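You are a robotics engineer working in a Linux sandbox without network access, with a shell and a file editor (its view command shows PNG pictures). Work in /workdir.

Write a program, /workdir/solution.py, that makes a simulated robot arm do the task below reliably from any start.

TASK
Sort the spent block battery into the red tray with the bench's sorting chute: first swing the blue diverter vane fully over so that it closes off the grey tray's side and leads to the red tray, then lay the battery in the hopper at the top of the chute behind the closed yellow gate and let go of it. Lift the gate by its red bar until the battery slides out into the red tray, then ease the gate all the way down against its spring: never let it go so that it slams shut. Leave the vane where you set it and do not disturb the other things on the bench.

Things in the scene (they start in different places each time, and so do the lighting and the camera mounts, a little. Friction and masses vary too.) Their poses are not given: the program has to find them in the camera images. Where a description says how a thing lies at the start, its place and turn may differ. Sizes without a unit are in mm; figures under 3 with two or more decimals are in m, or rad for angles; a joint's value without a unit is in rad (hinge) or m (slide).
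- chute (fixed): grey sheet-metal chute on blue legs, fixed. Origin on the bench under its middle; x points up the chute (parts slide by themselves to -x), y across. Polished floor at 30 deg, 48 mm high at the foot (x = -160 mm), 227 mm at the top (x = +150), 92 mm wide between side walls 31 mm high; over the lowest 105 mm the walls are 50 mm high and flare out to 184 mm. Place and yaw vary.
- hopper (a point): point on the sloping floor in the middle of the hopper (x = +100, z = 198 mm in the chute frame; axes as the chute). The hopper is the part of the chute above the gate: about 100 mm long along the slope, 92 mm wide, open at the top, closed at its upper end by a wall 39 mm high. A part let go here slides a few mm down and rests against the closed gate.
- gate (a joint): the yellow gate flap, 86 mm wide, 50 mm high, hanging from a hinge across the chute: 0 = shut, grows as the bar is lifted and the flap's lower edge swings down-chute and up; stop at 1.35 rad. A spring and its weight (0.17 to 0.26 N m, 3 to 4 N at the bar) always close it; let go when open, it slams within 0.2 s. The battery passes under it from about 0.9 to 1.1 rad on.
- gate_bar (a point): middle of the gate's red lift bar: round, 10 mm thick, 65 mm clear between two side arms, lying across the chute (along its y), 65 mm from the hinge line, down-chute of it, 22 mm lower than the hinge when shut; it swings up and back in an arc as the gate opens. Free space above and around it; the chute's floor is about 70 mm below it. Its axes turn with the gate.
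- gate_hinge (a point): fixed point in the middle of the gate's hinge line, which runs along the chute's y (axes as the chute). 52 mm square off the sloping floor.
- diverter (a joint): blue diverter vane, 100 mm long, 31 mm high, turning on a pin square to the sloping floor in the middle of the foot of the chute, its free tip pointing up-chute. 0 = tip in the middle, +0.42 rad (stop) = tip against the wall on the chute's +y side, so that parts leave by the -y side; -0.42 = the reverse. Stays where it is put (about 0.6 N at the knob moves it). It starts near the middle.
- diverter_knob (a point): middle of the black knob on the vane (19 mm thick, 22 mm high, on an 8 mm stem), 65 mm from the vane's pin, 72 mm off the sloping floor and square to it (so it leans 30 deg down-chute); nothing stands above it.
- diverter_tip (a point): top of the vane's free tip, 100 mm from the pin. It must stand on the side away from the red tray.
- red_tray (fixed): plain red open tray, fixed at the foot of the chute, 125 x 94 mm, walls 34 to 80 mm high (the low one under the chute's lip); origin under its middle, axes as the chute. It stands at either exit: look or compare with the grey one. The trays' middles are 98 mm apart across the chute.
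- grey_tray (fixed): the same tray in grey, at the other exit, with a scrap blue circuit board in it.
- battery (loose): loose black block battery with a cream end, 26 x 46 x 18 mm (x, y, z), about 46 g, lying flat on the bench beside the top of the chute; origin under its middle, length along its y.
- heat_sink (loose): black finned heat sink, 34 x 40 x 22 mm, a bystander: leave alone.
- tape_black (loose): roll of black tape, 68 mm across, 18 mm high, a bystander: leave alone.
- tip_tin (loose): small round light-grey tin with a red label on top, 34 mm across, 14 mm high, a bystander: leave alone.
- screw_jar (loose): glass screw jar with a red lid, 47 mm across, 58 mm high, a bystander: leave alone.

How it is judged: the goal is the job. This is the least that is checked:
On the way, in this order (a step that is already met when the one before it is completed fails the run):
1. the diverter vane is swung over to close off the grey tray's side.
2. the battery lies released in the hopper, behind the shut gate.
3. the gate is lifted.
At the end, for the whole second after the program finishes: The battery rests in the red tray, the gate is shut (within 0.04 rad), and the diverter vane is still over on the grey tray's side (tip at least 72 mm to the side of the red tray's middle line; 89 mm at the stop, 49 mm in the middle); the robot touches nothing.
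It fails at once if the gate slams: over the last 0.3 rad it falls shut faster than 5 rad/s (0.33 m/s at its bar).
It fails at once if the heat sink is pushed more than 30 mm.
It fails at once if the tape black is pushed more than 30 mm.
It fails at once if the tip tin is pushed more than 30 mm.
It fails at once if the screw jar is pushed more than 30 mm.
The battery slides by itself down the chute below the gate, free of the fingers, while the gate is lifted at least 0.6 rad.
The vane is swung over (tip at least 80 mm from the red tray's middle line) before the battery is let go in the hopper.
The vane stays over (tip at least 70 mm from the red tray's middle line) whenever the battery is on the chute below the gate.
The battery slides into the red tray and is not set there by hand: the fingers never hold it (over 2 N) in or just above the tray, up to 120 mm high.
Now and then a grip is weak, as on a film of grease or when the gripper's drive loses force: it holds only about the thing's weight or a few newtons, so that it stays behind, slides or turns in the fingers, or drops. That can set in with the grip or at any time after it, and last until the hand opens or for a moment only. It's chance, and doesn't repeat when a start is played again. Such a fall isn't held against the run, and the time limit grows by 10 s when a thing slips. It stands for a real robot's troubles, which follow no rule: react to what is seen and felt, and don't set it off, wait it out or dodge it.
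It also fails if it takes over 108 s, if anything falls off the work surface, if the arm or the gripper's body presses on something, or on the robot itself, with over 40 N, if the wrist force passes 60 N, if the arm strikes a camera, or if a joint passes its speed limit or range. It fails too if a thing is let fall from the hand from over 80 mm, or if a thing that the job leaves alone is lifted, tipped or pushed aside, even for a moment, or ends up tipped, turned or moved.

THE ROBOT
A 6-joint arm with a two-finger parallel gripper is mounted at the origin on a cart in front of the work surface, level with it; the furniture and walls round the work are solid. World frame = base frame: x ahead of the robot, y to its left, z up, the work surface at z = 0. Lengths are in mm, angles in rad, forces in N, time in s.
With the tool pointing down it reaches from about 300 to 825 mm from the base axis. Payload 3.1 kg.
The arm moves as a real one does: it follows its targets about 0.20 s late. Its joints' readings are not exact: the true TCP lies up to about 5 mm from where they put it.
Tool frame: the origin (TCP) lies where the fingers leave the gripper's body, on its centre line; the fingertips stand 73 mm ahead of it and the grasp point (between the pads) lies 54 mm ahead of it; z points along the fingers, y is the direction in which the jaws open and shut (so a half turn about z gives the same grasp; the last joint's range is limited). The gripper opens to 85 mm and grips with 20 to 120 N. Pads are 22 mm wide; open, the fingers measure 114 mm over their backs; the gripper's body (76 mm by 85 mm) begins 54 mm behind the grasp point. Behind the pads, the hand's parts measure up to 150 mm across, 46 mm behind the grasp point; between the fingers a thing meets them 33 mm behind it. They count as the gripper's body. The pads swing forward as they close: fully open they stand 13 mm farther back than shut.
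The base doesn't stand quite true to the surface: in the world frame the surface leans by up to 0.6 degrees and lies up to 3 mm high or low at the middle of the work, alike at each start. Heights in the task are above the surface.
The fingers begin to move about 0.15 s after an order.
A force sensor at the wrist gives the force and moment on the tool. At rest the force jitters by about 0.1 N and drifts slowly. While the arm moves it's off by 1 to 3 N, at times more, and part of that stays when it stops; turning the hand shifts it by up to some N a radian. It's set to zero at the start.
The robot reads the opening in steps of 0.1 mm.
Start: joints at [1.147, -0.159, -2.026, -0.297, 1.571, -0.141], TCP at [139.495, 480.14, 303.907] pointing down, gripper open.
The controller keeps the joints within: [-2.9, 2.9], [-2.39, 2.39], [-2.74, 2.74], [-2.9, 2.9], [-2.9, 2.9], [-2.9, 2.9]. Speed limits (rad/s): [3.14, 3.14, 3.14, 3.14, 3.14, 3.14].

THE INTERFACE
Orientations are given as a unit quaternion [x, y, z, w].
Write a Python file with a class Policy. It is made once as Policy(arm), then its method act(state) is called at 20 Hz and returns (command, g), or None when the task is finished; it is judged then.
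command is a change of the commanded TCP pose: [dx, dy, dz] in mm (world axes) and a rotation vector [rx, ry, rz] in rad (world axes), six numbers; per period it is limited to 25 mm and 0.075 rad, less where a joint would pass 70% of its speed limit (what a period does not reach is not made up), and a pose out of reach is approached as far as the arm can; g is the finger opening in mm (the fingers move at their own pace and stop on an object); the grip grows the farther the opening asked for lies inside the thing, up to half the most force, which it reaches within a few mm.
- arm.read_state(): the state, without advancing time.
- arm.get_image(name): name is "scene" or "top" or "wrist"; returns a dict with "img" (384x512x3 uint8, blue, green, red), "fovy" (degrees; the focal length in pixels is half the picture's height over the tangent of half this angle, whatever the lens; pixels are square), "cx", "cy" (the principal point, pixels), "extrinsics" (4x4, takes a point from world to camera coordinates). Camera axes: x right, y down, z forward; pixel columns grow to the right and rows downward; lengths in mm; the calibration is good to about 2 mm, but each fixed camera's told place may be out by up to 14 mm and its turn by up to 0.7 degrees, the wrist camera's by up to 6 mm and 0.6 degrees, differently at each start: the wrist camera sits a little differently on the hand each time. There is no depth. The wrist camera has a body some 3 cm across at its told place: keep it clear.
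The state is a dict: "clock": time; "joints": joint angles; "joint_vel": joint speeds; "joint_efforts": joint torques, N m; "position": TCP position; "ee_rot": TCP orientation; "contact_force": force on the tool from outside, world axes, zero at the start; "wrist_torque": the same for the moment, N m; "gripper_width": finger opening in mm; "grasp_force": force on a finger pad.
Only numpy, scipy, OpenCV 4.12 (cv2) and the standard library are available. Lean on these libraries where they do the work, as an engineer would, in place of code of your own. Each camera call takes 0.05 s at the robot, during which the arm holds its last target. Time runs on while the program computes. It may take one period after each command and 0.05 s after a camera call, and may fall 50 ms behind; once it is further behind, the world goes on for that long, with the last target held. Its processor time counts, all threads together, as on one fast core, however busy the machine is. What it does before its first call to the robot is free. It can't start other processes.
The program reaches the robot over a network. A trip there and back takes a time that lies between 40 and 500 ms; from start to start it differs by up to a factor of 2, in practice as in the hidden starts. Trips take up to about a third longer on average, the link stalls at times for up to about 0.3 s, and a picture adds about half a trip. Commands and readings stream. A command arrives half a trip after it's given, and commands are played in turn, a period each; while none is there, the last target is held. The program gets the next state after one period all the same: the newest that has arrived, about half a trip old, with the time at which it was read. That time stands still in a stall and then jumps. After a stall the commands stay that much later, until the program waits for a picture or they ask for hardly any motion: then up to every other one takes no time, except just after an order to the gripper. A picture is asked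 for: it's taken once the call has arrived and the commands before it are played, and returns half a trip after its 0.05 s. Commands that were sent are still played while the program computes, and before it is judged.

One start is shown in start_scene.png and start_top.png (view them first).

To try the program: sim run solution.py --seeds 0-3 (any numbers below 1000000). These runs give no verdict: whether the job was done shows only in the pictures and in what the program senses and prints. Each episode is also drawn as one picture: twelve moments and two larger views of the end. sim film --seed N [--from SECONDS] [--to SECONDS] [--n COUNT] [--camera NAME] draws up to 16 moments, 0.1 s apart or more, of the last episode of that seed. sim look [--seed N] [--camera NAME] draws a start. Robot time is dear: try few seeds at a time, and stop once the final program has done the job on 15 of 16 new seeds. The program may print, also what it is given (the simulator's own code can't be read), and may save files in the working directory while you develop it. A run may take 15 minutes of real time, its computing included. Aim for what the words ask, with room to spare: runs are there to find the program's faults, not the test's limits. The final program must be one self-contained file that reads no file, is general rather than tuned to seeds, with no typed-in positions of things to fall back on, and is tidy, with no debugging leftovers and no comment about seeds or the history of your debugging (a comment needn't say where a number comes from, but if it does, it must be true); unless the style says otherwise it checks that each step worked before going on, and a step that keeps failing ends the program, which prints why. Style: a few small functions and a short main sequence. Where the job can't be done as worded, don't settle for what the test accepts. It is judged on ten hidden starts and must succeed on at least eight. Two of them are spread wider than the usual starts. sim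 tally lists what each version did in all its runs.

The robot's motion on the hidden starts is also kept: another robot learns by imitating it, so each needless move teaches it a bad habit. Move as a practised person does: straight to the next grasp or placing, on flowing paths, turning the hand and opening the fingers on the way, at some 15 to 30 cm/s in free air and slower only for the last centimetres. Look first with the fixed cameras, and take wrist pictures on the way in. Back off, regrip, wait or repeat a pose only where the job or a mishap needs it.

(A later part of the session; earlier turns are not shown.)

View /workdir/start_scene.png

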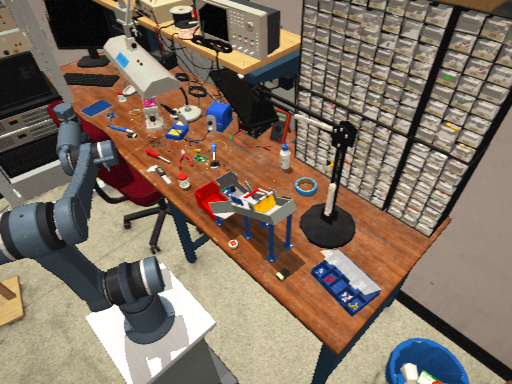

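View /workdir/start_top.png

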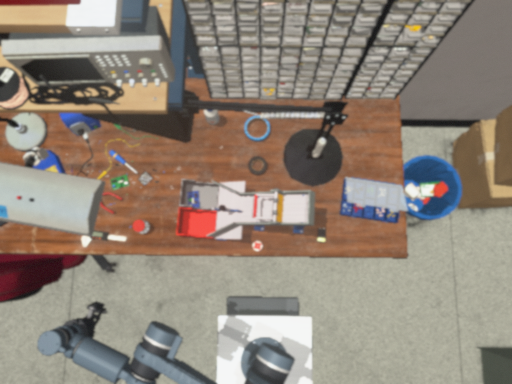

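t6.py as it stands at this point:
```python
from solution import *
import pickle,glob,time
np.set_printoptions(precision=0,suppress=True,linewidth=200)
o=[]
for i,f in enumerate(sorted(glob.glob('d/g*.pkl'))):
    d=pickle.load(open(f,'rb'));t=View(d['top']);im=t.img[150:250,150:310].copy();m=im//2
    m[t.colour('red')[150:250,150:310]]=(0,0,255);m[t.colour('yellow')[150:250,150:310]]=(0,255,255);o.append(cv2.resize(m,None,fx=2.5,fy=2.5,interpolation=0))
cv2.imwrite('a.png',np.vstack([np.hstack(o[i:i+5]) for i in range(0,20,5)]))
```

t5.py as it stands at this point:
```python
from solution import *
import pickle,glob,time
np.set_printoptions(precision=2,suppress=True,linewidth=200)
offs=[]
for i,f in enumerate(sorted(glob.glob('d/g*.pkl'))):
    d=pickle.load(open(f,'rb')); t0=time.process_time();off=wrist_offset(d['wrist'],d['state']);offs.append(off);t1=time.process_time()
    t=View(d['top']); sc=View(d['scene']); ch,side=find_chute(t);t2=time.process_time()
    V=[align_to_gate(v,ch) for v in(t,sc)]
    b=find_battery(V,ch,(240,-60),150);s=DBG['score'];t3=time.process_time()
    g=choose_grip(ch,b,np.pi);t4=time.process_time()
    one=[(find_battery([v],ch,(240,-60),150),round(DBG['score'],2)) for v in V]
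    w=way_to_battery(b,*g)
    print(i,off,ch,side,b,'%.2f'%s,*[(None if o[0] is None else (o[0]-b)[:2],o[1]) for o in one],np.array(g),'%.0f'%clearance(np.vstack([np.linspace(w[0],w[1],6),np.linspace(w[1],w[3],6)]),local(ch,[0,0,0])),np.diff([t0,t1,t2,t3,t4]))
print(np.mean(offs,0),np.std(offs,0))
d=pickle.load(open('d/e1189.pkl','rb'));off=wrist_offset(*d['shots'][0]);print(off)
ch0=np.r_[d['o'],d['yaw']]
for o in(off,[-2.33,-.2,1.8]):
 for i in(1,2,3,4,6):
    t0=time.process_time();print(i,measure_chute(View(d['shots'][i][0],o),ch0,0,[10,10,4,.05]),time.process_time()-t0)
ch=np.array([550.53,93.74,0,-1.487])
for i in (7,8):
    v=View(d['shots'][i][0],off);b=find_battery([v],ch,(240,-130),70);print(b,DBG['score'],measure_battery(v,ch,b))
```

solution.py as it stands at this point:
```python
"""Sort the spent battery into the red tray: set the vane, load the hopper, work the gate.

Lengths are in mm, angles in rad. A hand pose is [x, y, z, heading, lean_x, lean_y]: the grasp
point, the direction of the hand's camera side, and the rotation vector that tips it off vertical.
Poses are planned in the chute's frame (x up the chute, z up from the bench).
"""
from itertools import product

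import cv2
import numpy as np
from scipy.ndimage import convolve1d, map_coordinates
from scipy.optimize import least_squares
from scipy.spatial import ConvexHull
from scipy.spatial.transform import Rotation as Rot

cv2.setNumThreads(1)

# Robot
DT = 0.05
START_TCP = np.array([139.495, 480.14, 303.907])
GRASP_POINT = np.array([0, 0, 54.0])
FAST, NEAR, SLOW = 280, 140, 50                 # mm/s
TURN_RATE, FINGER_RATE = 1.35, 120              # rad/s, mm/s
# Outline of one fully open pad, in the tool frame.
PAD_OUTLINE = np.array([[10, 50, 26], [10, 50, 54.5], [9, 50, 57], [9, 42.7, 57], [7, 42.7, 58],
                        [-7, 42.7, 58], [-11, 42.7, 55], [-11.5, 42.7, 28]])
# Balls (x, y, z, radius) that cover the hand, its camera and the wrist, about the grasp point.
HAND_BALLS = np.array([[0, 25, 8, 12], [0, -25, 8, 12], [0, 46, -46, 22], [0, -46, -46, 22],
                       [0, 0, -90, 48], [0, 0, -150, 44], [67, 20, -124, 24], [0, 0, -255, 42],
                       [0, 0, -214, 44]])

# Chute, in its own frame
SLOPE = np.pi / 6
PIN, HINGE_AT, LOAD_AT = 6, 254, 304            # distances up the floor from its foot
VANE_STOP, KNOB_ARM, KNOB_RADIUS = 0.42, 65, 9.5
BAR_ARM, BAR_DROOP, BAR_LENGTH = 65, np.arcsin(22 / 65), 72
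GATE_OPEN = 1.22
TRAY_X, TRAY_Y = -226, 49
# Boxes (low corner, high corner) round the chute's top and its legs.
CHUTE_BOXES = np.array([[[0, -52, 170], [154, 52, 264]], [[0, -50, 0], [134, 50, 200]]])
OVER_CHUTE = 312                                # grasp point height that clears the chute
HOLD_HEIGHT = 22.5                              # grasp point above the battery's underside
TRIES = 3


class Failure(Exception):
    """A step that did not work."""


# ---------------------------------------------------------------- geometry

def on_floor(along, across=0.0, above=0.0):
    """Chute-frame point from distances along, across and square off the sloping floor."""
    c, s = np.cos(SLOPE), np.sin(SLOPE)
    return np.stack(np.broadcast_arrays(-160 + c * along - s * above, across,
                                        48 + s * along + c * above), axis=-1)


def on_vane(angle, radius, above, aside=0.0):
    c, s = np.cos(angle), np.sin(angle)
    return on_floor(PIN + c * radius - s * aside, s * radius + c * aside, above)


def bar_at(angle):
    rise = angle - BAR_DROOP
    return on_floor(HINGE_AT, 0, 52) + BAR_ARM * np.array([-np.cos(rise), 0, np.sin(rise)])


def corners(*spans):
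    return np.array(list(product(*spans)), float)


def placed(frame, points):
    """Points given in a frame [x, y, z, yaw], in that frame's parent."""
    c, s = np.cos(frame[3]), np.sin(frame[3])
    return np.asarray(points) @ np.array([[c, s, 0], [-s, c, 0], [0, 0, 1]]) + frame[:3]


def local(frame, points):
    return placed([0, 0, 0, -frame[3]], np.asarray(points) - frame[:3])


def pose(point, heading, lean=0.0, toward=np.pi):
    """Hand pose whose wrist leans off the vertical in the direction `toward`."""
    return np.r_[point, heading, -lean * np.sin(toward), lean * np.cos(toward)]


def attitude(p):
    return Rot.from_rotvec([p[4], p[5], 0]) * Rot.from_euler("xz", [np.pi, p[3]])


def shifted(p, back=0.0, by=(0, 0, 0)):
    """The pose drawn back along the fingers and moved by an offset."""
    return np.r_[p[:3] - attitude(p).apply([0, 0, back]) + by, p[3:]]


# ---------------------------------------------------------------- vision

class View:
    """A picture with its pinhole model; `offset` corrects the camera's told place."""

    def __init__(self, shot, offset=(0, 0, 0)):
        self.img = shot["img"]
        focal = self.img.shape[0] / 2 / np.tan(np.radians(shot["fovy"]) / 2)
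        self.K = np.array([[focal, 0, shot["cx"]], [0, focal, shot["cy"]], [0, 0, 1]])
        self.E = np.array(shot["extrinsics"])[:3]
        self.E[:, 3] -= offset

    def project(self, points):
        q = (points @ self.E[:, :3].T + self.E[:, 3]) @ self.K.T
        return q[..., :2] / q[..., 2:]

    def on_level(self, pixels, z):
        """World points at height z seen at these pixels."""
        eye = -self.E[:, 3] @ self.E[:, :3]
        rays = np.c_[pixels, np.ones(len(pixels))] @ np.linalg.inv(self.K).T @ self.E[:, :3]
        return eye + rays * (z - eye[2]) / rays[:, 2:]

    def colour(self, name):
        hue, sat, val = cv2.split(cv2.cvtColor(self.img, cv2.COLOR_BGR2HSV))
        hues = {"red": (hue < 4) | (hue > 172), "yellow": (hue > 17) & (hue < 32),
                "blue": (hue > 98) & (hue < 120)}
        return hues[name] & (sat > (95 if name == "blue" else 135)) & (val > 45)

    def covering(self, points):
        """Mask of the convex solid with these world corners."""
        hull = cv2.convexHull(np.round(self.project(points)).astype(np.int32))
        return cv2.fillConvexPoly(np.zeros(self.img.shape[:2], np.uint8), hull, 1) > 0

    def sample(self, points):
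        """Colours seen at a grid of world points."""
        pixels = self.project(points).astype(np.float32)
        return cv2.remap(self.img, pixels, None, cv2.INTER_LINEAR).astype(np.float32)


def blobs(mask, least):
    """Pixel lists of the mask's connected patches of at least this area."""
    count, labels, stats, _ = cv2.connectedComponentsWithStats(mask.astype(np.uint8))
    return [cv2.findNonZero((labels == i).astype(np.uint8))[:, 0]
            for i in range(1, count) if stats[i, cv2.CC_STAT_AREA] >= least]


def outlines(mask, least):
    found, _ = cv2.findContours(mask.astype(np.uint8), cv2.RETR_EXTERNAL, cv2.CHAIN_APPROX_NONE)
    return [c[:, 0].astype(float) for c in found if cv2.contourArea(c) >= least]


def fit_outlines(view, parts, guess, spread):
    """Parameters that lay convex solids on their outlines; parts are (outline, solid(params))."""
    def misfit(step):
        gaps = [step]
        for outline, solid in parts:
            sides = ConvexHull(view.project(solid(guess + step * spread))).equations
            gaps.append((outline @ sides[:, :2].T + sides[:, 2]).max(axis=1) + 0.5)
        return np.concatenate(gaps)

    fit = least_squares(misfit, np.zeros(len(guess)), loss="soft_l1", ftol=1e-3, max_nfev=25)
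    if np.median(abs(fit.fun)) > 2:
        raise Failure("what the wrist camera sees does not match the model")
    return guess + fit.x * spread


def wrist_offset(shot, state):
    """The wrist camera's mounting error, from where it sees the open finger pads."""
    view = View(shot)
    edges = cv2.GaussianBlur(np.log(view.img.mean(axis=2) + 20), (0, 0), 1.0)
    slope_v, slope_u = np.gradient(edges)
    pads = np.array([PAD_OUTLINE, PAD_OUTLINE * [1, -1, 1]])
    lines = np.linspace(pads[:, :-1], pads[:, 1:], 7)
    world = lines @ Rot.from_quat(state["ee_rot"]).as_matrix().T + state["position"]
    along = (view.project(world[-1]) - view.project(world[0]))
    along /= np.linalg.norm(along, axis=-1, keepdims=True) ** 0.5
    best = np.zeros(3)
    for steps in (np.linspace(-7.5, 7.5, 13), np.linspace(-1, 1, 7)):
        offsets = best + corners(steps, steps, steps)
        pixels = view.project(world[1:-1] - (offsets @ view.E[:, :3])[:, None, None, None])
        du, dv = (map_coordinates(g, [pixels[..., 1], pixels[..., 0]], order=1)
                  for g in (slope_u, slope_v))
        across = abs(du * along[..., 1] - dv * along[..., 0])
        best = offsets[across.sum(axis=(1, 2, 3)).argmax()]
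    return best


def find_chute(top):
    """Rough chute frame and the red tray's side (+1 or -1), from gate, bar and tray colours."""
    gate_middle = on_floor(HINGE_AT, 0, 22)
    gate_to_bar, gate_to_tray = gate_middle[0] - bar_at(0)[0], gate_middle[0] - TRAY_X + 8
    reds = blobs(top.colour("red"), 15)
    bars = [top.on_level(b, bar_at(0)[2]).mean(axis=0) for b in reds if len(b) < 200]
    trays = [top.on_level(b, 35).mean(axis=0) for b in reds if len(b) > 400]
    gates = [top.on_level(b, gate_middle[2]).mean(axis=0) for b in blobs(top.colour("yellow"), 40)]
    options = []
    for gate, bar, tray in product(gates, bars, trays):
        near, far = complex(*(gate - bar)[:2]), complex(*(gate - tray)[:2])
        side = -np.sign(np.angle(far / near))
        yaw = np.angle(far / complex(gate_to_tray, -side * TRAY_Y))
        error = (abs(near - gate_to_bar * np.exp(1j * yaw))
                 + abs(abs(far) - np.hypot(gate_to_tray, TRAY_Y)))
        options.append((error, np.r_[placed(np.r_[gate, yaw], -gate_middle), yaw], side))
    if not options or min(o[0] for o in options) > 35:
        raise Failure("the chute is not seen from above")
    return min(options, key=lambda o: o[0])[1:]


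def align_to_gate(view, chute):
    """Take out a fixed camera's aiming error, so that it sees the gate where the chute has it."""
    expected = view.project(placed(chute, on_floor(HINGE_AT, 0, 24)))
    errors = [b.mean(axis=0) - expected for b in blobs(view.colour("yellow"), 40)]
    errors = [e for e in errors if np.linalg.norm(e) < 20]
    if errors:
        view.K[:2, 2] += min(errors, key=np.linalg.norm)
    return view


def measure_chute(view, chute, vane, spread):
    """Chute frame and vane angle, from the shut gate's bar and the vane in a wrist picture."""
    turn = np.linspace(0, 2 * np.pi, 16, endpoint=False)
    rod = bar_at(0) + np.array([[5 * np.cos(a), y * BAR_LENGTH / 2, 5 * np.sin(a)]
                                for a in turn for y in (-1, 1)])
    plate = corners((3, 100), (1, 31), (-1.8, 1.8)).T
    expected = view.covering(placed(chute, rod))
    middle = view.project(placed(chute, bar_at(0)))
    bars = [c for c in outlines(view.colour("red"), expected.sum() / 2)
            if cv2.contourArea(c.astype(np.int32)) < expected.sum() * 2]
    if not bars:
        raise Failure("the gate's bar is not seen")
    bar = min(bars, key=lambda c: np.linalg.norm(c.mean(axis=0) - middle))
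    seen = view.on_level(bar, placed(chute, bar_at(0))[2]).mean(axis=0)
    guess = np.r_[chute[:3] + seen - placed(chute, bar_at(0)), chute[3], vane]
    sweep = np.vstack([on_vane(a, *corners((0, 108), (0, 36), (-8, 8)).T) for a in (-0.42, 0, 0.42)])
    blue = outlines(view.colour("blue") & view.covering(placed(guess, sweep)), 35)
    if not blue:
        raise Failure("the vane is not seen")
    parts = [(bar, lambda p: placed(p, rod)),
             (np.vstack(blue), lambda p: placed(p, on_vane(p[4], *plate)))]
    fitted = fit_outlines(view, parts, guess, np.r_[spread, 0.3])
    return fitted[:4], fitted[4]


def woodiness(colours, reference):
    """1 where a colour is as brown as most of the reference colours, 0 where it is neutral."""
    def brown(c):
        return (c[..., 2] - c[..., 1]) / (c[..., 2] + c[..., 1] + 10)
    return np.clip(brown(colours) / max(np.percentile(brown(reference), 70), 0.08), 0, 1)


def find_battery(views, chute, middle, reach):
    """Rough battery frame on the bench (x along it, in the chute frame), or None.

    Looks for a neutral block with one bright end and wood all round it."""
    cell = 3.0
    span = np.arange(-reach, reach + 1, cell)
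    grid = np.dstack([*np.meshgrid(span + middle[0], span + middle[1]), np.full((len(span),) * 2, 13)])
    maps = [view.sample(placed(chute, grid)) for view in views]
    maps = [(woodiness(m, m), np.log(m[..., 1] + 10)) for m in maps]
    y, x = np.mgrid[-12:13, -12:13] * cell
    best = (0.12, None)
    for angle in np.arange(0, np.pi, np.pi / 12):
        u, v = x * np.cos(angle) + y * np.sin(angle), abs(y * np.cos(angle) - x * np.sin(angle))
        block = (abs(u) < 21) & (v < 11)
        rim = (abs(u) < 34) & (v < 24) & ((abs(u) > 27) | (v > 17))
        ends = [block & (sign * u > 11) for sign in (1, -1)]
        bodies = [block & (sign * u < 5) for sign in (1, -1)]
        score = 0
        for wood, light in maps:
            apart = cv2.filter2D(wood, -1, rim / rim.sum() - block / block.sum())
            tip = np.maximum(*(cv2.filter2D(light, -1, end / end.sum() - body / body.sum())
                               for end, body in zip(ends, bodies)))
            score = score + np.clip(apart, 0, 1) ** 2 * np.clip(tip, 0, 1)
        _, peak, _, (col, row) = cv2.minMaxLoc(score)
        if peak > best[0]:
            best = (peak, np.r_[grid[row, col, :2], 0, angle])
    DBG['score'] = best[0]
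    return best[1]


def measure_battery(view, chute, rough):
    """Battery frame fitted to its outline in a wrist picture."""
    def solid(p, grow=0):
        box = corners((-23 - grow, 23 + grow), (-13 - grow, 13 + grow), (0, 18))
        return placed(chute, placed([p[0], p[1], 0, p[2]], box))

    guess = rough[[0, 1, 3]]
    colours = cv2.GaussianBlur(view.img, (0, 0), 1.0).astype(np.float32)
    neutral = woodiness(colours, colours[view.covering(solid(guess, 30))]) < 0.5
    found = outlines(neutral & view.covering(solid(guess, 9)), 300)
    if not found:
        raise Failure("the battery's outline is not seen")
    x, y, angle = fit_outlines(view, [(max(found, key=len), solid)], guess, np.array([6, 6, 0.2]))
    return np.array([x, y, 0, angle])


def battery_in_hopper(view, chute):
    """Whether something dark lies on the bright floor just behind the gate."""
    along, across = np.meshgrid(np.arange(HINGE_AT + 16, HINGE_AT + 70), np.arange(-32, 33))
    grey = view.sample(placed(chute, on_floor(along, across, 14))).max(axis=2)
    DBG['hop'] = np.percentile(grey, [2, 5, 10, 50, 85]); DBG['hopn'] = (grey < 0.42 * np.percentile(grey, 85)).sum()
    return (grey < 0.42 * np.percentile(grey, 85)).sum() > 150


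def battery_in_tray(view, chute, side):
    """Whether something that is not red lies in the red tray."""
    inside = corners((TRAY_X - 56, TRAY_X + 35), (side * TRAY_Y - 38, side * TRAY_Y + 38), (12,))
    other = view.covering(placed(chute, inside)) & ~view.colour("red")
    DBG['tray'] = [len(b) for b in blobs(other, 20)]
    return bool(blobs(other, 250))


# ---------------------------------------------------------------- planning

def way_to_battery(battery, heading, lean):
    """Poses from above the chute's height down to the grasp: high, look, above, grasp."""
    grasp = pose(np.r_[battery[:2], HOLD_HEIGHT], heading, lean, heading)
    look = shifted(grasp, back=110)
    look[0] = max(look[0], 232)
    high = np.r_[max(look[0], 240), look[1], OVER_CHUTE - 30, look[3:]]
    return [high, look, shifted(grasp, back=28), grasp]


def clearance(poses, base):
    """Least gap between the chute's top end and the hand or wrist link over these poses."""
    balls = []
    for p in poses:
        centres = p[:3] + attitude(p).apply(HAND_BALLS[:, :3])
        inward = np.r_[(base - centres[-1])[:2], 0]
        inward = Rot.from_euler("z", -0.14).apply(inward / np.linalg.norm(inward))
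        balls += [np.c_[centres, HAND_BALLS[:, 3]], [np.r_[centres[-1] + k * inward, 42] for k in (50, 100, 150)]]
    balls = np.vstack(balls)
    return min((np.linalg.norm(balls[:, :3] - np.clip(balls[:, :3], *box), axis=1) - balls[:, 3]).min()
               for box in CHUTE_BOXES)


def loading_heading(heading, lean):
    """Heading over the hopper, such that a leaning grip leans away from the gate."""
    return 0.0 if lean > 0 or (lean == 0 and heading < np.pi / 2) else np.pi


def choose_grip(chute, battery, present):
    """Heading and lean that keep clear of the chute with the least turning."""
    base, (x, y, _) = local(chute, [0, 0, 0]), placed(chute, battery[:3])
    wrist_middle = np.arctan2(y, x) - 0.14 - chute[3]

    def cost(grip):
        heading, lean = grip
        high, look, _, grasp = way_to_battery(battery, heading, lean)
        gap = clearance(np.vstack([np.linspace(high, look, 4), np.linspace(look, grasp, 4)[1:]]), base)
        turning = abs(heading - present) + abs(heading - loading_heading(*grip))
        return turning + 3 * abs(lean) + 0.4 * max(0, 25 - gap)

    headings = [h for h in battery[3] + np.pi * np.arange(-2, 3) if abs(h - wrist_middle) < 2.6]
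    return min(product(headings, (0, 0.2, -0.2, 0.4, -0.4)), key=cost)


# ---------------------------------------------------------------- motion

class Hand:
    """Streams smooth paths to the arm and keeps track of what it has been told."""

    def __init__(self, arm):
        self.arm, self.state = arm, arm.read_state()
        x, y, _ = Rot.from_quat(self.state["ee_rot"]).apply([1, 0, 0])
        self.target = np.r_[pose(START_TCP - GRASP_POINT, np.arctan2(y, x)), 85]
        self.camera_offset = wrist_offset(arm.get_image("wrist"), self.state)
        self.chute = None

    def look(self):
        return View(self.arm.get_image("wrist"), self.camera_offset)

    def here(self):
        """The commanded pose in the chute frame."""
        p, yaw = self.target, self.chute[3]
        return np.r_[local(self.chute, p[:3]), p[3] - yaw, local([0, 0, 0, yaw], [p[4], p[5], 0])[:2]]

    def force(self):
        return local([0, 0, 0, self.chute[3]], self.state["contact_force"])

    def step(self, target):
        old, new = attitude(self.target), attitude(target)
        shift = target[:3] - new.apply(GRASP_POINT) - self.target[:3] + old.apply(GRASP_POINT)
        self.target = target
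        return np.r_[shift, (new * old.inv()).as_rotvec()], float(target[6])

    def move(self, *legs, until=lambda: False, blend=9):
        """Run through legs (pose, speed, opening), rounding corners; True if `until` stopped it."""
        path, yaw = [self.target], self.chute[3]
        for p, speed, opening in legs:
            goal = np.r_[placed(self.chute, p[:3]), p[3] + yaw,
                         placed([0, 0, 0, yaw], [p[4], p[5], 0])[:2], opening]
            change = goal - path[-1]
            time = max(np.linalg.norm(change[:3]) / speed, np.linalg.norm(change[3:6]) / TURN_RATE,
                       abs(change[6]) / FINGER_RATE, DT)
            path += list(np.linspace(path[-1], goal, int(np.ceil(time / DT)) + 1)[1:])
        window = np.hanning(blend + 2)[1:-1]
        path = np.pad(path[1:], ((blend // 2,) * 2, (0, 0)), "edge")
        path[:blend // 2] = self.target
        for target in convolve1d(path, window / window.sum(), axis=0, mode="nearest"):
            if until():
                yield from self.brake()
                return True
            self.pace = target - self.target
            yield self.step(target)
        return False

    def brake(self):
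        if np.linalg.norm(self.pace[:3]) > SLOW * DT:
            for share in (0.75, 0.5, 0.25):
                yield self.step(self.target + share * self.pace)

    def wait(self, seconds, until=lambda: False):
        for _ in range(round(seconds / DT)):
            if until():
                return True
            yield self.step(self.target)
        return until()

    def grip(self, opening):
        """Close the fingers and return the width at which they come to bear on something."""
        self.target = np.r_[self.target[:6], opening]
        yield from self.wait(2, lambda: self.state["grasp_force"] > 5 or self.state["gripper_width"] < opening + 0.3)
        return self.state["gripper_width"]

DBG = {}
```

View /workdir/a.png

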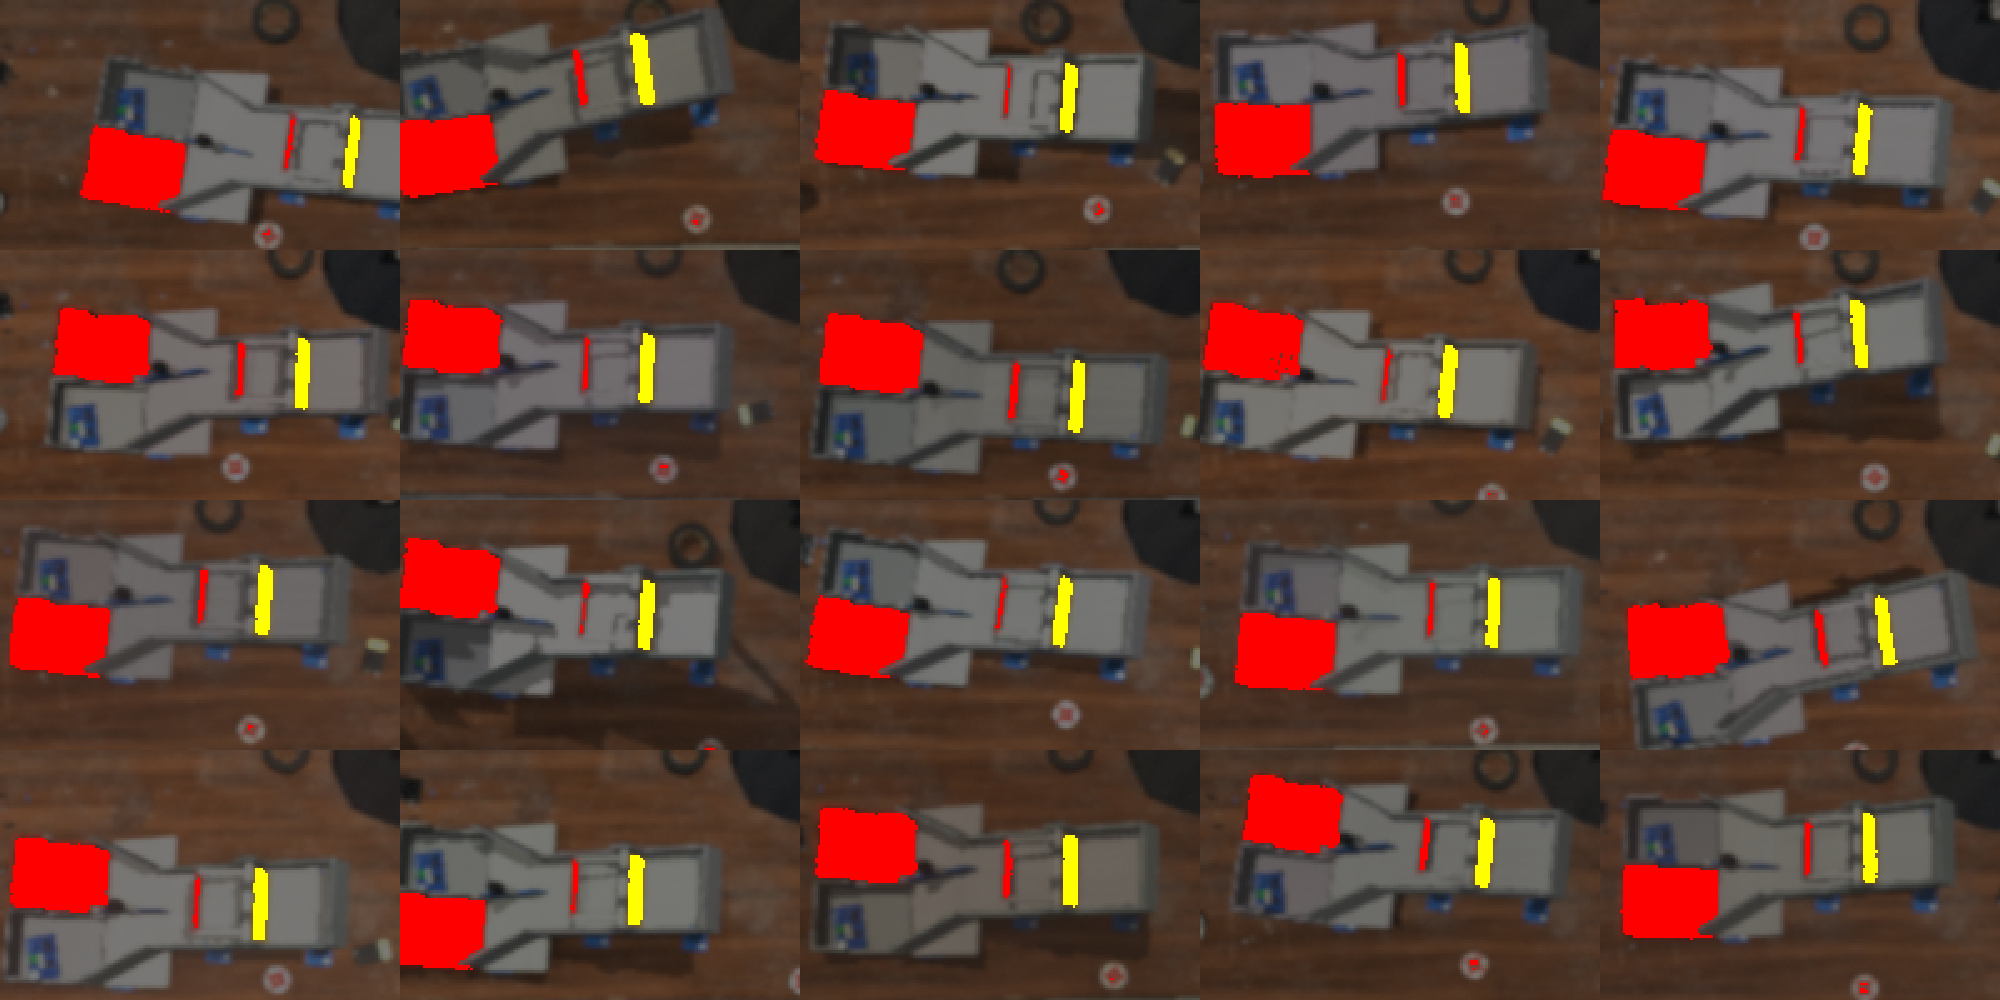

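```bash
cd /workdir; sed -i 's/(sat > (95 if name == "blue" else 135))/(sat > (135 if name == "yellow" else 100))/' solution.py; sed -i 's/^    if not options or min/    DBG["opt"]=sorted(round(o[0]) for o in options)[:3]\n&/' solution.py; cat > t6.py <<'E'
from solution import *
import pickle,glob,time
for i,f in enumerate(sorted(glob.glob('d/g*.pkl'))):
    d=pickle.load(open(f,'rb'));t=View(d['top'])
    try: find_chute(t)
    except Failure: pass
    print(i,DBG['opt'],[len(b) for b in blobs(t.colour('red'),15)],[len(b) for b in blobs(t.colour('yellow'),40)])
E
python3 t6.py; python3 t5.py
```

```text
0 [2, 76, 92] [56, 32, 59, 21, 1092, 35, 124, 18, 2268] [54, 52, 119]
1 [1, 120, 166] [49, 85, 19, 1140, 27, 105, 2056] [57, 73, 178, 49]
2 [4, 102, 144] [396, 49, 47, 18, 1026, 30, 33, 116, 2168] [60, 50, 138]
3 [2, 100, 140] [441, 64, 67, 20, 44, 1079, 43, 111, 19, 2115] [51, 47, 45, 145]
4 [6, 92, 131] [679, 150, 28, 65, 35, 1087, 41, 118, 1747] [51, 47, 147]
5 [7, 83, 125] [534, 989, 141, 77, 30, 28, 27, 102, 1932] [55, 44, 147]
6 [3, 141, 164] [997, 151, 44, 64, 46, 30, 113, 22, 1616] [45, 40, 145]
7 [1, 80, 119] [102, 1098, 25, 39, 86, 33, 123, 25, 930] [57, 47, 148]
8 [1, 224, 299] [276, 988, 110, 61, 28, 104, 1811] [58, 45, 161]
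9 [3, 167, 207] [992, 61, 64, 16, 37, 27, 36, 109, 2403] [57, 52, 139]
10 [2, 91, 134] [506, 49, 74, 23, 1065, 28, 24, 111, 2080] [55, 51, 156]
11 [6, 170, 183] [1043, 54, 52, 48, 21, 46, 118, 29, 1930] [55, 48, 150]
12 [1, 102, 120] [59, 59, 39, 103, 1039, 40, 27, 1966] [49, 57, 147]
13 [2, 58, 98] [75, 25, 69, 36, 40, 1095, 115, 18, 2367] [55, 51, 135]
14 [3, 97, 137] [210, 57, 1103, 24, 87, 39, 43, 112, 2184] [66, 46, 142]
15 [1, 279, 378] [168, 1046, 32, 33, 39, 65, 118, 1377] [63, 153]
16 [3, 79, 122] [103, 119, 35, 27, 59, 34, 1052, 107, 2228] [49, 48, 160]
17 [4, 192, 298] [54, 1073, 23, 85, 102, 1357] [65, 51, 52, 166]
18 [4, 127, 167] [298, 994, 56, 72, 21, 35, 35, 106, 2354] [60, 46, 158]
19 [5, 90, 132] [592, 37, 77, 31, 29, 1056, 31, 100, 20, 1928] [53, 53, 143]
0 [-2.17 -3.17  0.33] [499.74 -19.01  -0.    -1.73] -1.0 [210.   -48.     0.     2.62] 0.87 (array([0., 0.]), 0.49) (array([ 3., -3.]), 0.48) [ 2.62 -0.4 ] 31 [0.05 0.01 0.07 0.01]
1 [ 3.75 -1.92 -0.33] [547.12 105.98  -0.    -1.45] -1.0 [273.   -78.     0.     1.57] 0.84 (array([-6.,  3.]), 0.53) (array([ 3., -3.]), 0.62) [1.57 0.  ] 55 [0.04 0.01 0.07 0.01]
2 [-0.92 -3.17 -2.83] [553.88  71.05  -0.    -1.71] -1.0 [129.   -48.     0.     2.36] 0.35 (array([66., -3.]), 0.17) (array([3., 0.]), 0.33) [ 2.36 -0.4 ] -24 [0.04 0.01 0.06 0.01]
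3 [-0.67  0.67  1.92] [561.94  71.36  -0.    -1.55] -1.0 [270.   -60.     0.     2.88] 0.97 (array([3., 3.]), 0.47) (array([ 0., -3.]), 0.56) [2.88 0.  ] 32 [0.04 0.01 0.06 0.01]
4 [-0.33  2.83 -5.  ] [508.49  72.44  -0.    -1.71] -1.0 [222.   -36.     0.     1.05] 0.75 (array([-3.,  0.]), 0.5) (array([ 6., -3.]), 0.44) [1.05 0.4 ] 32 [0.03 0.01 0.06 0.  ]
5 [-1.58  5.58 -2.17] [515.46  24.99  -0.    -1.65] 1.0 [195.   -21.     0.     1.83] 0.83 (array([-6.,  0.]), 0.36) (array([0., 0.]), 0.57) [ 1.83 -0.4 ] -1 [0.03 0.01 0.06 0.01]
6 [-2.17 -0.67  3.42] [507.53  84.58  -0.    -1.61] 1.0 [198.   -30.     0.     0.26] 0.46 (array([0., 3.]), 0.26) (array([-63.,  63.]), 0.32) [0.26 0.2 ] 24 [0.06 0.01 0.08 0.01]
7 [1.25 0.   0.58] [479.89  38.39  -0.    -1.68] 1.0 [222.   -12.     0.     2.88] 0.76 (array([0., 6.]), 0.64) (array([ 3., -6.]), 0.54) [ 2.88 -0.4 ] 37 [0.04 0.01 0.06 0.01]
8 [ 1.92 -0.67  0.25] [514.24  81.78  -0.    -1.71] 1.0 [204.   -30.     0.     1.31] 0.65 (array([-3.,  0.]), 0.37) (array([-72., -15.]), 0.35) [1.31 0.2 ] 6 [0.04 0.01 0.06 0.  ]
9 [-2.5   0.33  0.33] [569.96 100.14  -0.    -1.5 ] 1.0 [ 240.   -147.      0.      2.62] 0.77 (array([-3.,  6.]), 0.51) (array([ 6., -3.]), 0.51) [2.62 0.  ] 34 [0.03 0.01 0.06 0.01]
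10 [ 3.42 -1.83 -4.33] [541.12  58.15  -0.    -1.69] -1.0 [210.   -36.     0.     1.57] 0.58 (array([-3.,  3.]), 0.41) (array([ 6., -3.]), 0.37) [1.57 0.  ] 8 [0.03 0.01 0.06 0.  ]
11 [-1.83 -2.83 -4.42] [528.34  99.31  -0.    -1.66] 1.0 [315.    -6.     0.     1.31] 0.80 (array([0., 3.]), 0.46) (array([ 3., -3.]), 0.45) [1.31 0.  ] 83 [0.03 0.01 0.06 0.  ]
12 [0.   1.58 3.75] [532.69  77.22  -0.    -1.69] -1.0 [258. -12.   0.   0.] 1.07 (array([-3.,  3.]), 0.63) (array([3., 0.]), 0.61) [ 3.14 -0.2 ] 40 [0.03 0.01 0.06 0.01]
13 [-3.08  0.    1.5 ] [525.79  52.93  -0.    -1.66] -1.0 [369.   -72.     0.     1.57] 0.57 (array([0., 0.]), 0.45) (array([-234.,  105.]), 0.34) [1.57 0.  ] 139 [0.03 0.01 0.06 0.01]
14 [-1.58 -1.83 -0.92] [508.08  63.42  -0.    -1.47] 1.0 [ 219.   -117.      0.      1.83] 0.74 (array([-3.,  3.]), 0.5) (array([ 3., -6.]), 0.39) [1.83 0.  ] 46 [0.04 0.01 0.06 0.01]
15 [5.   0.92 3.42] [475.26  90.48  -0.    -1.61] 1.0 [201.   -42.     0.     0.26] 0.78 (array([0., 3.]), 0.37) (array([ 3., -3.]), 0.57) [0.26 0.2 ] 29 [0.03 0.01 0.06 0.01]
16 [ 0.92 -2.83  1.  ] [477.08 106.01  -0.    -1.62] -1.0 [384.   -36.     0.     2.36] 0.68 (array([3., 3.]), 0.37) (array([-255.,   -9.]), 0.54) [2.36 0.  ] 129 [0.03 0.01 0.06 0.01]
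17 [0.92 3.42 3.5 ] [491.77  79.09  -0.    -1.62] 1.0 [294.   -78.     0.     1.05] 0.89 (array([-3.,  0.]), 0.45) (array([3., 0.]), 0.52) [1.05 0.  ] 78 [0.03 0.01 0.06 0.  ]
18 [-1.25 -3.42  2.5 ] [545.56  66.25  -0.    -1.71] 1.0 [258.    -3.     0.     2.36] 0.71 (array([-3.,  3.]), 0.53) (array([ 6., -3.]), 0.47) [2.36 0.  ] 40 [0.03 0.01 0.06 0.01]
19 [ 2.83 -0.33 -1.  ] [556.59  77.92  -0.    -1.6 ] -1.0 [249.   -21.     0.     1.31] 0.61 (array([-3.,  0.]), 0.55) (array([ 6., -9.]), 0.55) [1.31 0.  ] 29 [0.03 0.01 0.06 0.  ]
[ 0.1  -0.37  0.07] [2.26 2.36 2.66]
[-2.5   0.33  0.33]
Traceback (most recent call last):
  File "/workdir/t5.py", line 19, in <module>
    t0=time.process_time();print(i,measure_chute(View(d['shots'][i][0],o),ch0,0,[10,10,4,.05]),time.process_time()-t0)
                                   ~~~~~~~~~~~~~^^^^^^^^^^^^^^^^^^^^^^^^^^^^^^^^^^^^^^^^^^^^^^
  File "/workdir/solution.py", line 234, in measure_chute
    raise Failure("the vane is not seen")
solution.Failure: the vane is not seen
```

```bash
cd /workdir; cat > t6.py <<'E'
from solution import *
import pickle,glob,time
d=pickle.load(open('d/e1189.pkl','rb'))
o=[]
for i in (1,2,3,4):
    t=View(d['shots'][i][0]);m=t.img//2;m[t.colour('red')]=(0,0,255);m[t.colour('blue')]=(255,0,0);o.append(m)
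print(cv2.cvtColor(d['shots'][1][0]['img'],cv2.COLOR_BGR2HSV)[205,222:232])
cv2.imwrite('a.png',np.hstack(o))
E
python3 t6.py
```

View /workdir/a.png

```text
[[ 16  19 148]
 [ 22  19 148]
 [109  14 143]
 [109  96 156]
 [108 104 157]
 [108 105 148]
 [109  78 118]
 [107  20 113]
 [ 23   6 160]
 [ 23  16 196]]
```

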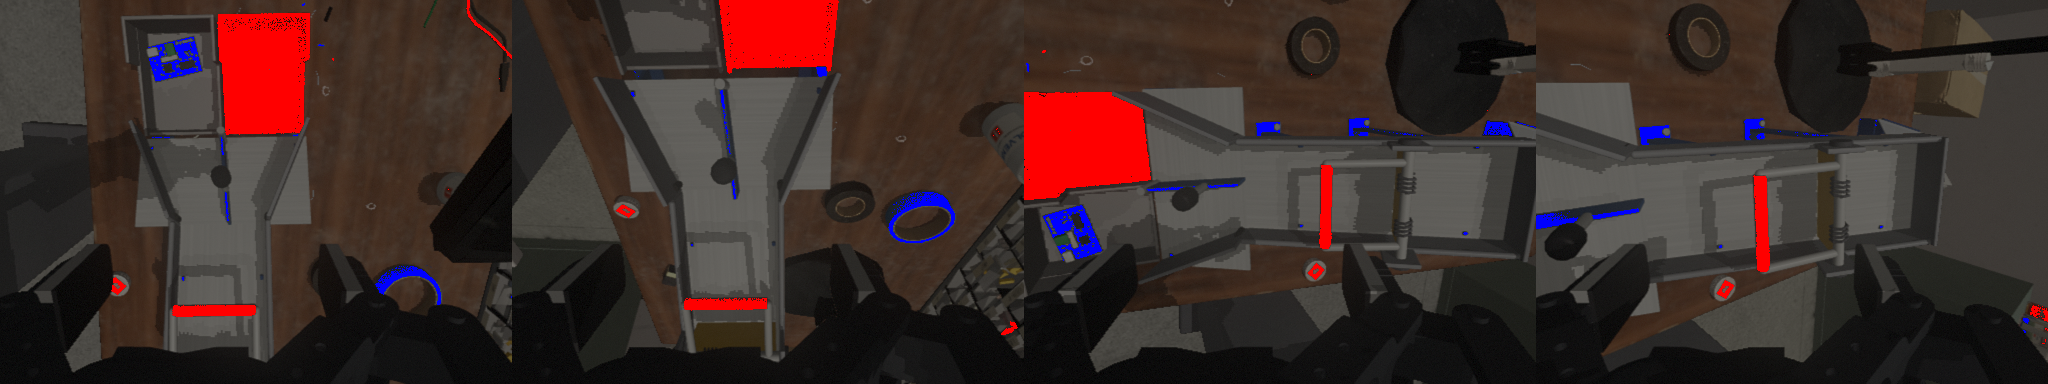

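```bash
cd /workdir; python3 - <<'E'
s=open('solution.py').read()
def rep(a,b):
    global s
    assert s.count(a)==1,a
    s=s.replace(a,b)
rep('self.img = shot["img"]','self.img = cv2.GaussianBlur(shot["img"], (0, 0), 0.7)')
rep('''        hues = {"red": (hue < 4) | (hue > 172), "yellow": (hue > 17) & (hue < 32),
                "blue": (hue > 98) & (hue < 120)}
        return hues[name] & (sat > (135 if name == "yellow" else 100)) & (val > 45)
''','''        masks = {"red": ((hue < 5) | (hue > 170)) & (sat > 90),
                 "yellow": (hue > 17) & (hue < 32) & (sat > 135)}
        return masks[name] & (val > 45)
''')
rep('(0, 0), 1.0)\n    slope_v','(0, 0), 0.7)\n    slope_v')
rep('''    blue = outlines(view.colour("blue") & view.covering(placed(guess, sweep)), 35)
''','''    sweep, blueness = view.covering(placed(guess, sweep)), tint(view.img, BLUE, RED)
    blue = outlines(sweep & (blueness > np.median(blueness[sweep]) + 0.08), 35)
''')
rep('''    def brown(c):
        return (c[..., 2] - c[..., 1]) / (c[..., 2] + c[..., 1] + 10)
    return np.clip(brown(colours) / max(np.percentile(brown(reference), 70), 0.08), 0, 1)
''','''    brown = tint(colours, RED, GREEN) / max(np.percentile(tint(reference, RED, GREEN), 70), 0.08)
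    return np.clip(np.maximum(brown, 8 * (tint(colours, BLUE, RED) - 0.08)), 0, 1)
''')
rep('"""1 where a colour is as brown as most of the reference colours, 0 where it is neutral."""','"""0 where a colour is neutral; 1 where it is as brown as the reference bench, or blue."""')
rep('def woodiness','def colourful');s=s.replace('woodiness','colourful')
rep('def blobs(','''def tint(colours, more, less):
    """How far one colour channel exceeds another, whatever the brightness."""
    a, b = colours[..., more].astype(np.float32), colours[..., less]
    return (a - b) / (a + b + 10)


def blobs(''')
rep('TRIES = 3\n','TRIES = 3\nBLUE, GREEN, RED = range(3)\n')
rep('''    colours = cv2.GaussianBlur(view.img, (0, 0), 1.0).astype(np.float32)
    neutral = colourful(colours, colours[view.covering(solid(guess, 30))]) < 0.5
''','''    neutral = colourful(view.img, view.img[view.covering(solid(guess, 30))]) < 0.5
''')
rep('''    if np.median(abs(fit.fun)) > 2:''','''    DBG['fit'] = (round(np.median(abs(fit.fun)), 2), fit.nfev); DBG['draw'] = [(o, view.project(f(guess + fit.x * spread))) for o, f in parts]
    if np.median(abs(fit.fun)) > 2:''')
rep('''    maps = [view.sample(placed(chute, grid)) for view in views]
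    maps = [(colourful(m, m), np.log(m[..., 1] + 10)) for m in maps]
''','''    maps = [view.sample(placed(chute, grid)) for view in views]
    maps = [(colourful(m, m), np.log(m[..., GREEN] + 10)) for m in maps]
''')
open('solution.py','w').write(s)
E
cat >> t5.py <<'E'
def draw(v):
    m=cv2.resize(v.img,None,fx=2,fy=2)
    for o,p in DBG['draw']:
        cv2.polylines(m,[cv2.convexHull(((p*2+.5)*16).astype(np.int32))],True,(0,255,0),1,cv2.LINE_AA,4)
        for q in (o*2+.5).astype(int): m[q[1],q[0]]=(255,0,255)
    return m[150:700,150:800]
ims=[]
for i in(1,2,3,4,6):
    v=View(d['shots'][i][0],off);measure_chute(v,ch0,0,[10,10,4,.05]);print(DBG['fit']);ims.append(draw(v))
v=View(d['shots'][8][0],off);measure_battery(v,ch,b);ims.append(draw(v))
cv2.imwrite('a.png',np.vstack([np.hstack(ims[:3]),np.hstack(ims[3:])]))
E
python3 t5.py
```

View /workdir/a.png

```text
0 [-2.17 -3.17  0.67] [499.09 -19.    -0.    -1.73] -1.0 [210.   -48.     0.     2.62] 0.74 (array([0., 0.]), 0.41) (array([ 3., -3.]), 0.44) [ 2.62 -0.4 ] 31 [0.05 0.01 0.09 0.02]
1 [ 3.75 -1.92 -0.33] [547.04 105.92  -0.    -1.45] -1.0 [273.   -78.     0.     1.57] 0.73 (array([-6.,  3.]), 0.46) (array([ 3., -3.]), 0.54) [1.57 0.  ] 55 [0.07 0.01 0.09 0.02]
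2 [-0.92 -3.17 -2.5 ] [553.91  71.12  -0.    -1.71] -1.0 [201.   -57.     0.     1.31] 0.26 (array([-6.,  3.]), 0.13) (array([ 3., -3.]), 0.23) [1.31 0.2 ] 3 [0.06 0.01 0.1  0.01]
3 [-0.67  0.67  2.25] [562.26  71.35  -0.    -1.55] -1.0 [270.   -60.     0.     2.88] 0.85 (array([0., 0.]), 0.4) (array([ 0., -3.]), 0.51) [2.88 0.  ] 32 [0.07 0.01 0.11 0.02]
4 [-0.33  2.83 -4.67] [507.78  72.5   -0.    -1.71] -1.0 [222.   -36.     0.     1.05] 0.62 (array([-3.,  3.]), 0.42) (array([ 6., -3.]), 0.4) [1.05 0.4 ] 32 [0.06 0.01 0.09 0.01]
5 [-1.58  5.58 -1.83] [515.63  24.93  -0.    -1.65] 1.0 [195.   -24.     0.     1.57] 0.72 (array([-6.,  3.]), 0.31) (array([0., 0.]), 0.51) [ 1.57 -0.2 ] -7 [0.06 0.02 0.12 0.01]
6 [-2.17 -0.67  3.75] [508.03  84.44  -0.    -1.61] 1.0 [198.   -30.     0.     0.26] 0.41 (array([0., 3.]), 0.21) (array([ 0., -3.]), 0.21) [0.26 0.2 ] 24 [0.09 0.02 0.13 0.03]
7 [1.25 0.   0.92] [479.83  38.4   -0.    -1.68] 1.0 [222.    -9.     0.     2.88] 0.64 (array([0., 3.]), 0.54) (array([ 3., -9.]), 0.5) [ 2.88 -0.4 ] 37 [0.07 0.02 0.1  0.03]
8 [ 1.92 -0.67  0.25] [514.03  81.75  -0.    -1.71] 1.0 [204.   -30.     0.     1.31] 0.58 (array([-3.,  0.]), 0.33) (array([ 0., -3.]), 0.31) [1.31 0.2 ] 6 [0.07 0.01 0.08 0.01]
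9 [-2.83  0.33  1.  ] [569.48 100.    -0.    -1.5 ] 1.0 [ 240.   -144.      0.      2.62] 0.63 (array([-3.,  3.]), 0.45) (array([ 3., -6.]), 0.45) [2.62 0.  ] 32 [0.08 0.02 0.12 0.02]
10 [ 3.42 -1.83 -4.08] [540.91  58.22  -0.    -1.69] -1.0 [213.   -36.     0.     1.57] 0.51 (array([-6.,  3.]), 0.35) (array([ 3., -3.]), 0.33) [1.57 0.  ] 9 [0.06 0.01 0.1  0.01]
11 [-2.17 -2.83 -3.5 ] [528.55  99.4   -0.    -1.66] 1.0 [315.    -3.     0.     1.57] 0.73 (array([0., 0.]), 0.4) (array([ 3., -6.]), 0.39) [1.57 0.  ] 82 [0.07 0.01 0.09 0.01]
12 [0.   1.58 4.08] [532.59  77.23  -0.    -1.69] -1.0 [258. -12.   0.   0.] 0.94 (array([-3.,  3.]), 0.53) (array([ 3., -3.]), 0.57) [ 3.14 -0.2 ] 40 [0.08 0.01 0.13 0.02]
13 [-3.08  0.    1.5 ] [525.84  52.77  -0.    -1.66] -1.0 [372.   -75.     0.     1.57] 0.53 (array([-3.,  3.]), 0.39) (array([ 6., -6.]), 0.3) [1.57 0.  ] 142 [0.07 0.02 0.1  0.01]
14 [-1.58 -1.83 -0.58] [508.    63.51  -0.    -1.47] 1.0 [ 219.   -117.      0.      1.83] 0.64 (array([-3.,  3.]), 0.43) (array([ 3., -6.]), 0.35) [1.83 0.  ] 46 [0.06 0.01 0.08 0.01]
15 [5.   0.92 3.42] [475.3   90.46  -0.    -1.61] 1.0 [201.   -42.     0.     0.26] 0.69 (array([0., 3.]), 0.32) (array([ 3., -3.]), 0.53) [0.26 0.2 ] 29 [0.03 0.01 0.06 0.01]
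16 [ 0.92 -2.83  1.  ] [477.16 106.01  -0.    -1.62] -1.0 [384.   -36.     0.     2.36] 0.64 (array([6., 3.]), 0.34) (array([ 0., -3.]), 0.4) [2.36 0.  ] 129 [0.03 0.01 0.06 0.01]
17 [0.92 3.42 3.5 ] [492.14  79.16  -0.    -1.61] 1.0 [294.   -78.     0.     1.05] 0.81 (array([-3.,  0.]), 0.4) (array([ 3., -3.]), 0.49) [1.05 0.  ] 78 [0.03 0.01 0.06 0.  ]
18 [-1.25 -3.42  2.83] [545.62  66.41  -0.    -1.71] 1.0 [258.    -3.     0.     2.36] 0.60 (array([-3.,  3.]), 0.45) (array([ 6., -3.]), 0.4) [2.36 0.  ] 40 [0.03 0.01 0.06 0.01]
19 [ 2.83 -0.33 -1.  ] [556.37  78.    -0.    -1.6 ] -1.0 [249.   -21.     0.     1.31] 0.54 (array([-3.,  0.]), 0.48) (array([ 6., -9.]), 0.5) [1.31 0.  ] 29 [0.03 0.01 0.06 0.  ]
[ 0.06 -0.37  0.33] [2.29 2.36 2.58]
[-2.83  0.33  1.  ]
1 (array([549.69,  93.19,  -2.4 ,  -1.49]), np.float64(0.07856850559199195)) 0.01517595500000013
2 (array([549.56,  91.87,  -1.75,  -1.49]), np.float64(0.07672481633857338)) 0.010157529000000665
3 (array([548.28,  91.57,  -4.28,  -1.5 ]), np.float64(0.08583815889891225)) 0.009827360000000063
4 (array([546.31,  86.76,  -8.72,  -1.5 ]), np.float64(0.09066562063636634)) 0.01570569200000005
6 (array([547.26,  98.36, -13.22,  -1.5 ]), np.float64(0.09251425073012484)) 0.011094192999999919
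1 (array([550.18,  93.56,  -3.27,  -1.49]), np.float64(0.07855576061872362)) 0.01229065500000015
2 (array([550.07,  91.73,  -2.69,  -1.49]), np.float64(0.07672748088484131)) 0.009978289000000196
3 (array([548.65,  90.77,  -5.02,  -1.5 ]), np.float64(0.08569519268005306)) 0.010174323000000207
4 (array([546.68,  85.79,  -9.  ,  -1.5 ]), np.float64(0.09066518006543571)) 0.01608851499999986
6 (array([547.61,  97.87, -14.12,  -1.5 ]), np.float64(0.09250960190230341)) 0.011336079999999527
[ 236.   -140.      0.      2.62] 0.4176604449748993 [ 234.87 -140.83    0.      2.67]
[ 236.   -140.      0.      2.62] 0.3930337429046631 [ 235.71 -142.39    0.      2.61]
(np.float64(0.37), 7)
(np.float64(0.46), 5)
(np.float64(0.49), 5)
(np.float64(0.4), 10)
(np.float64(0.35), 6)
```

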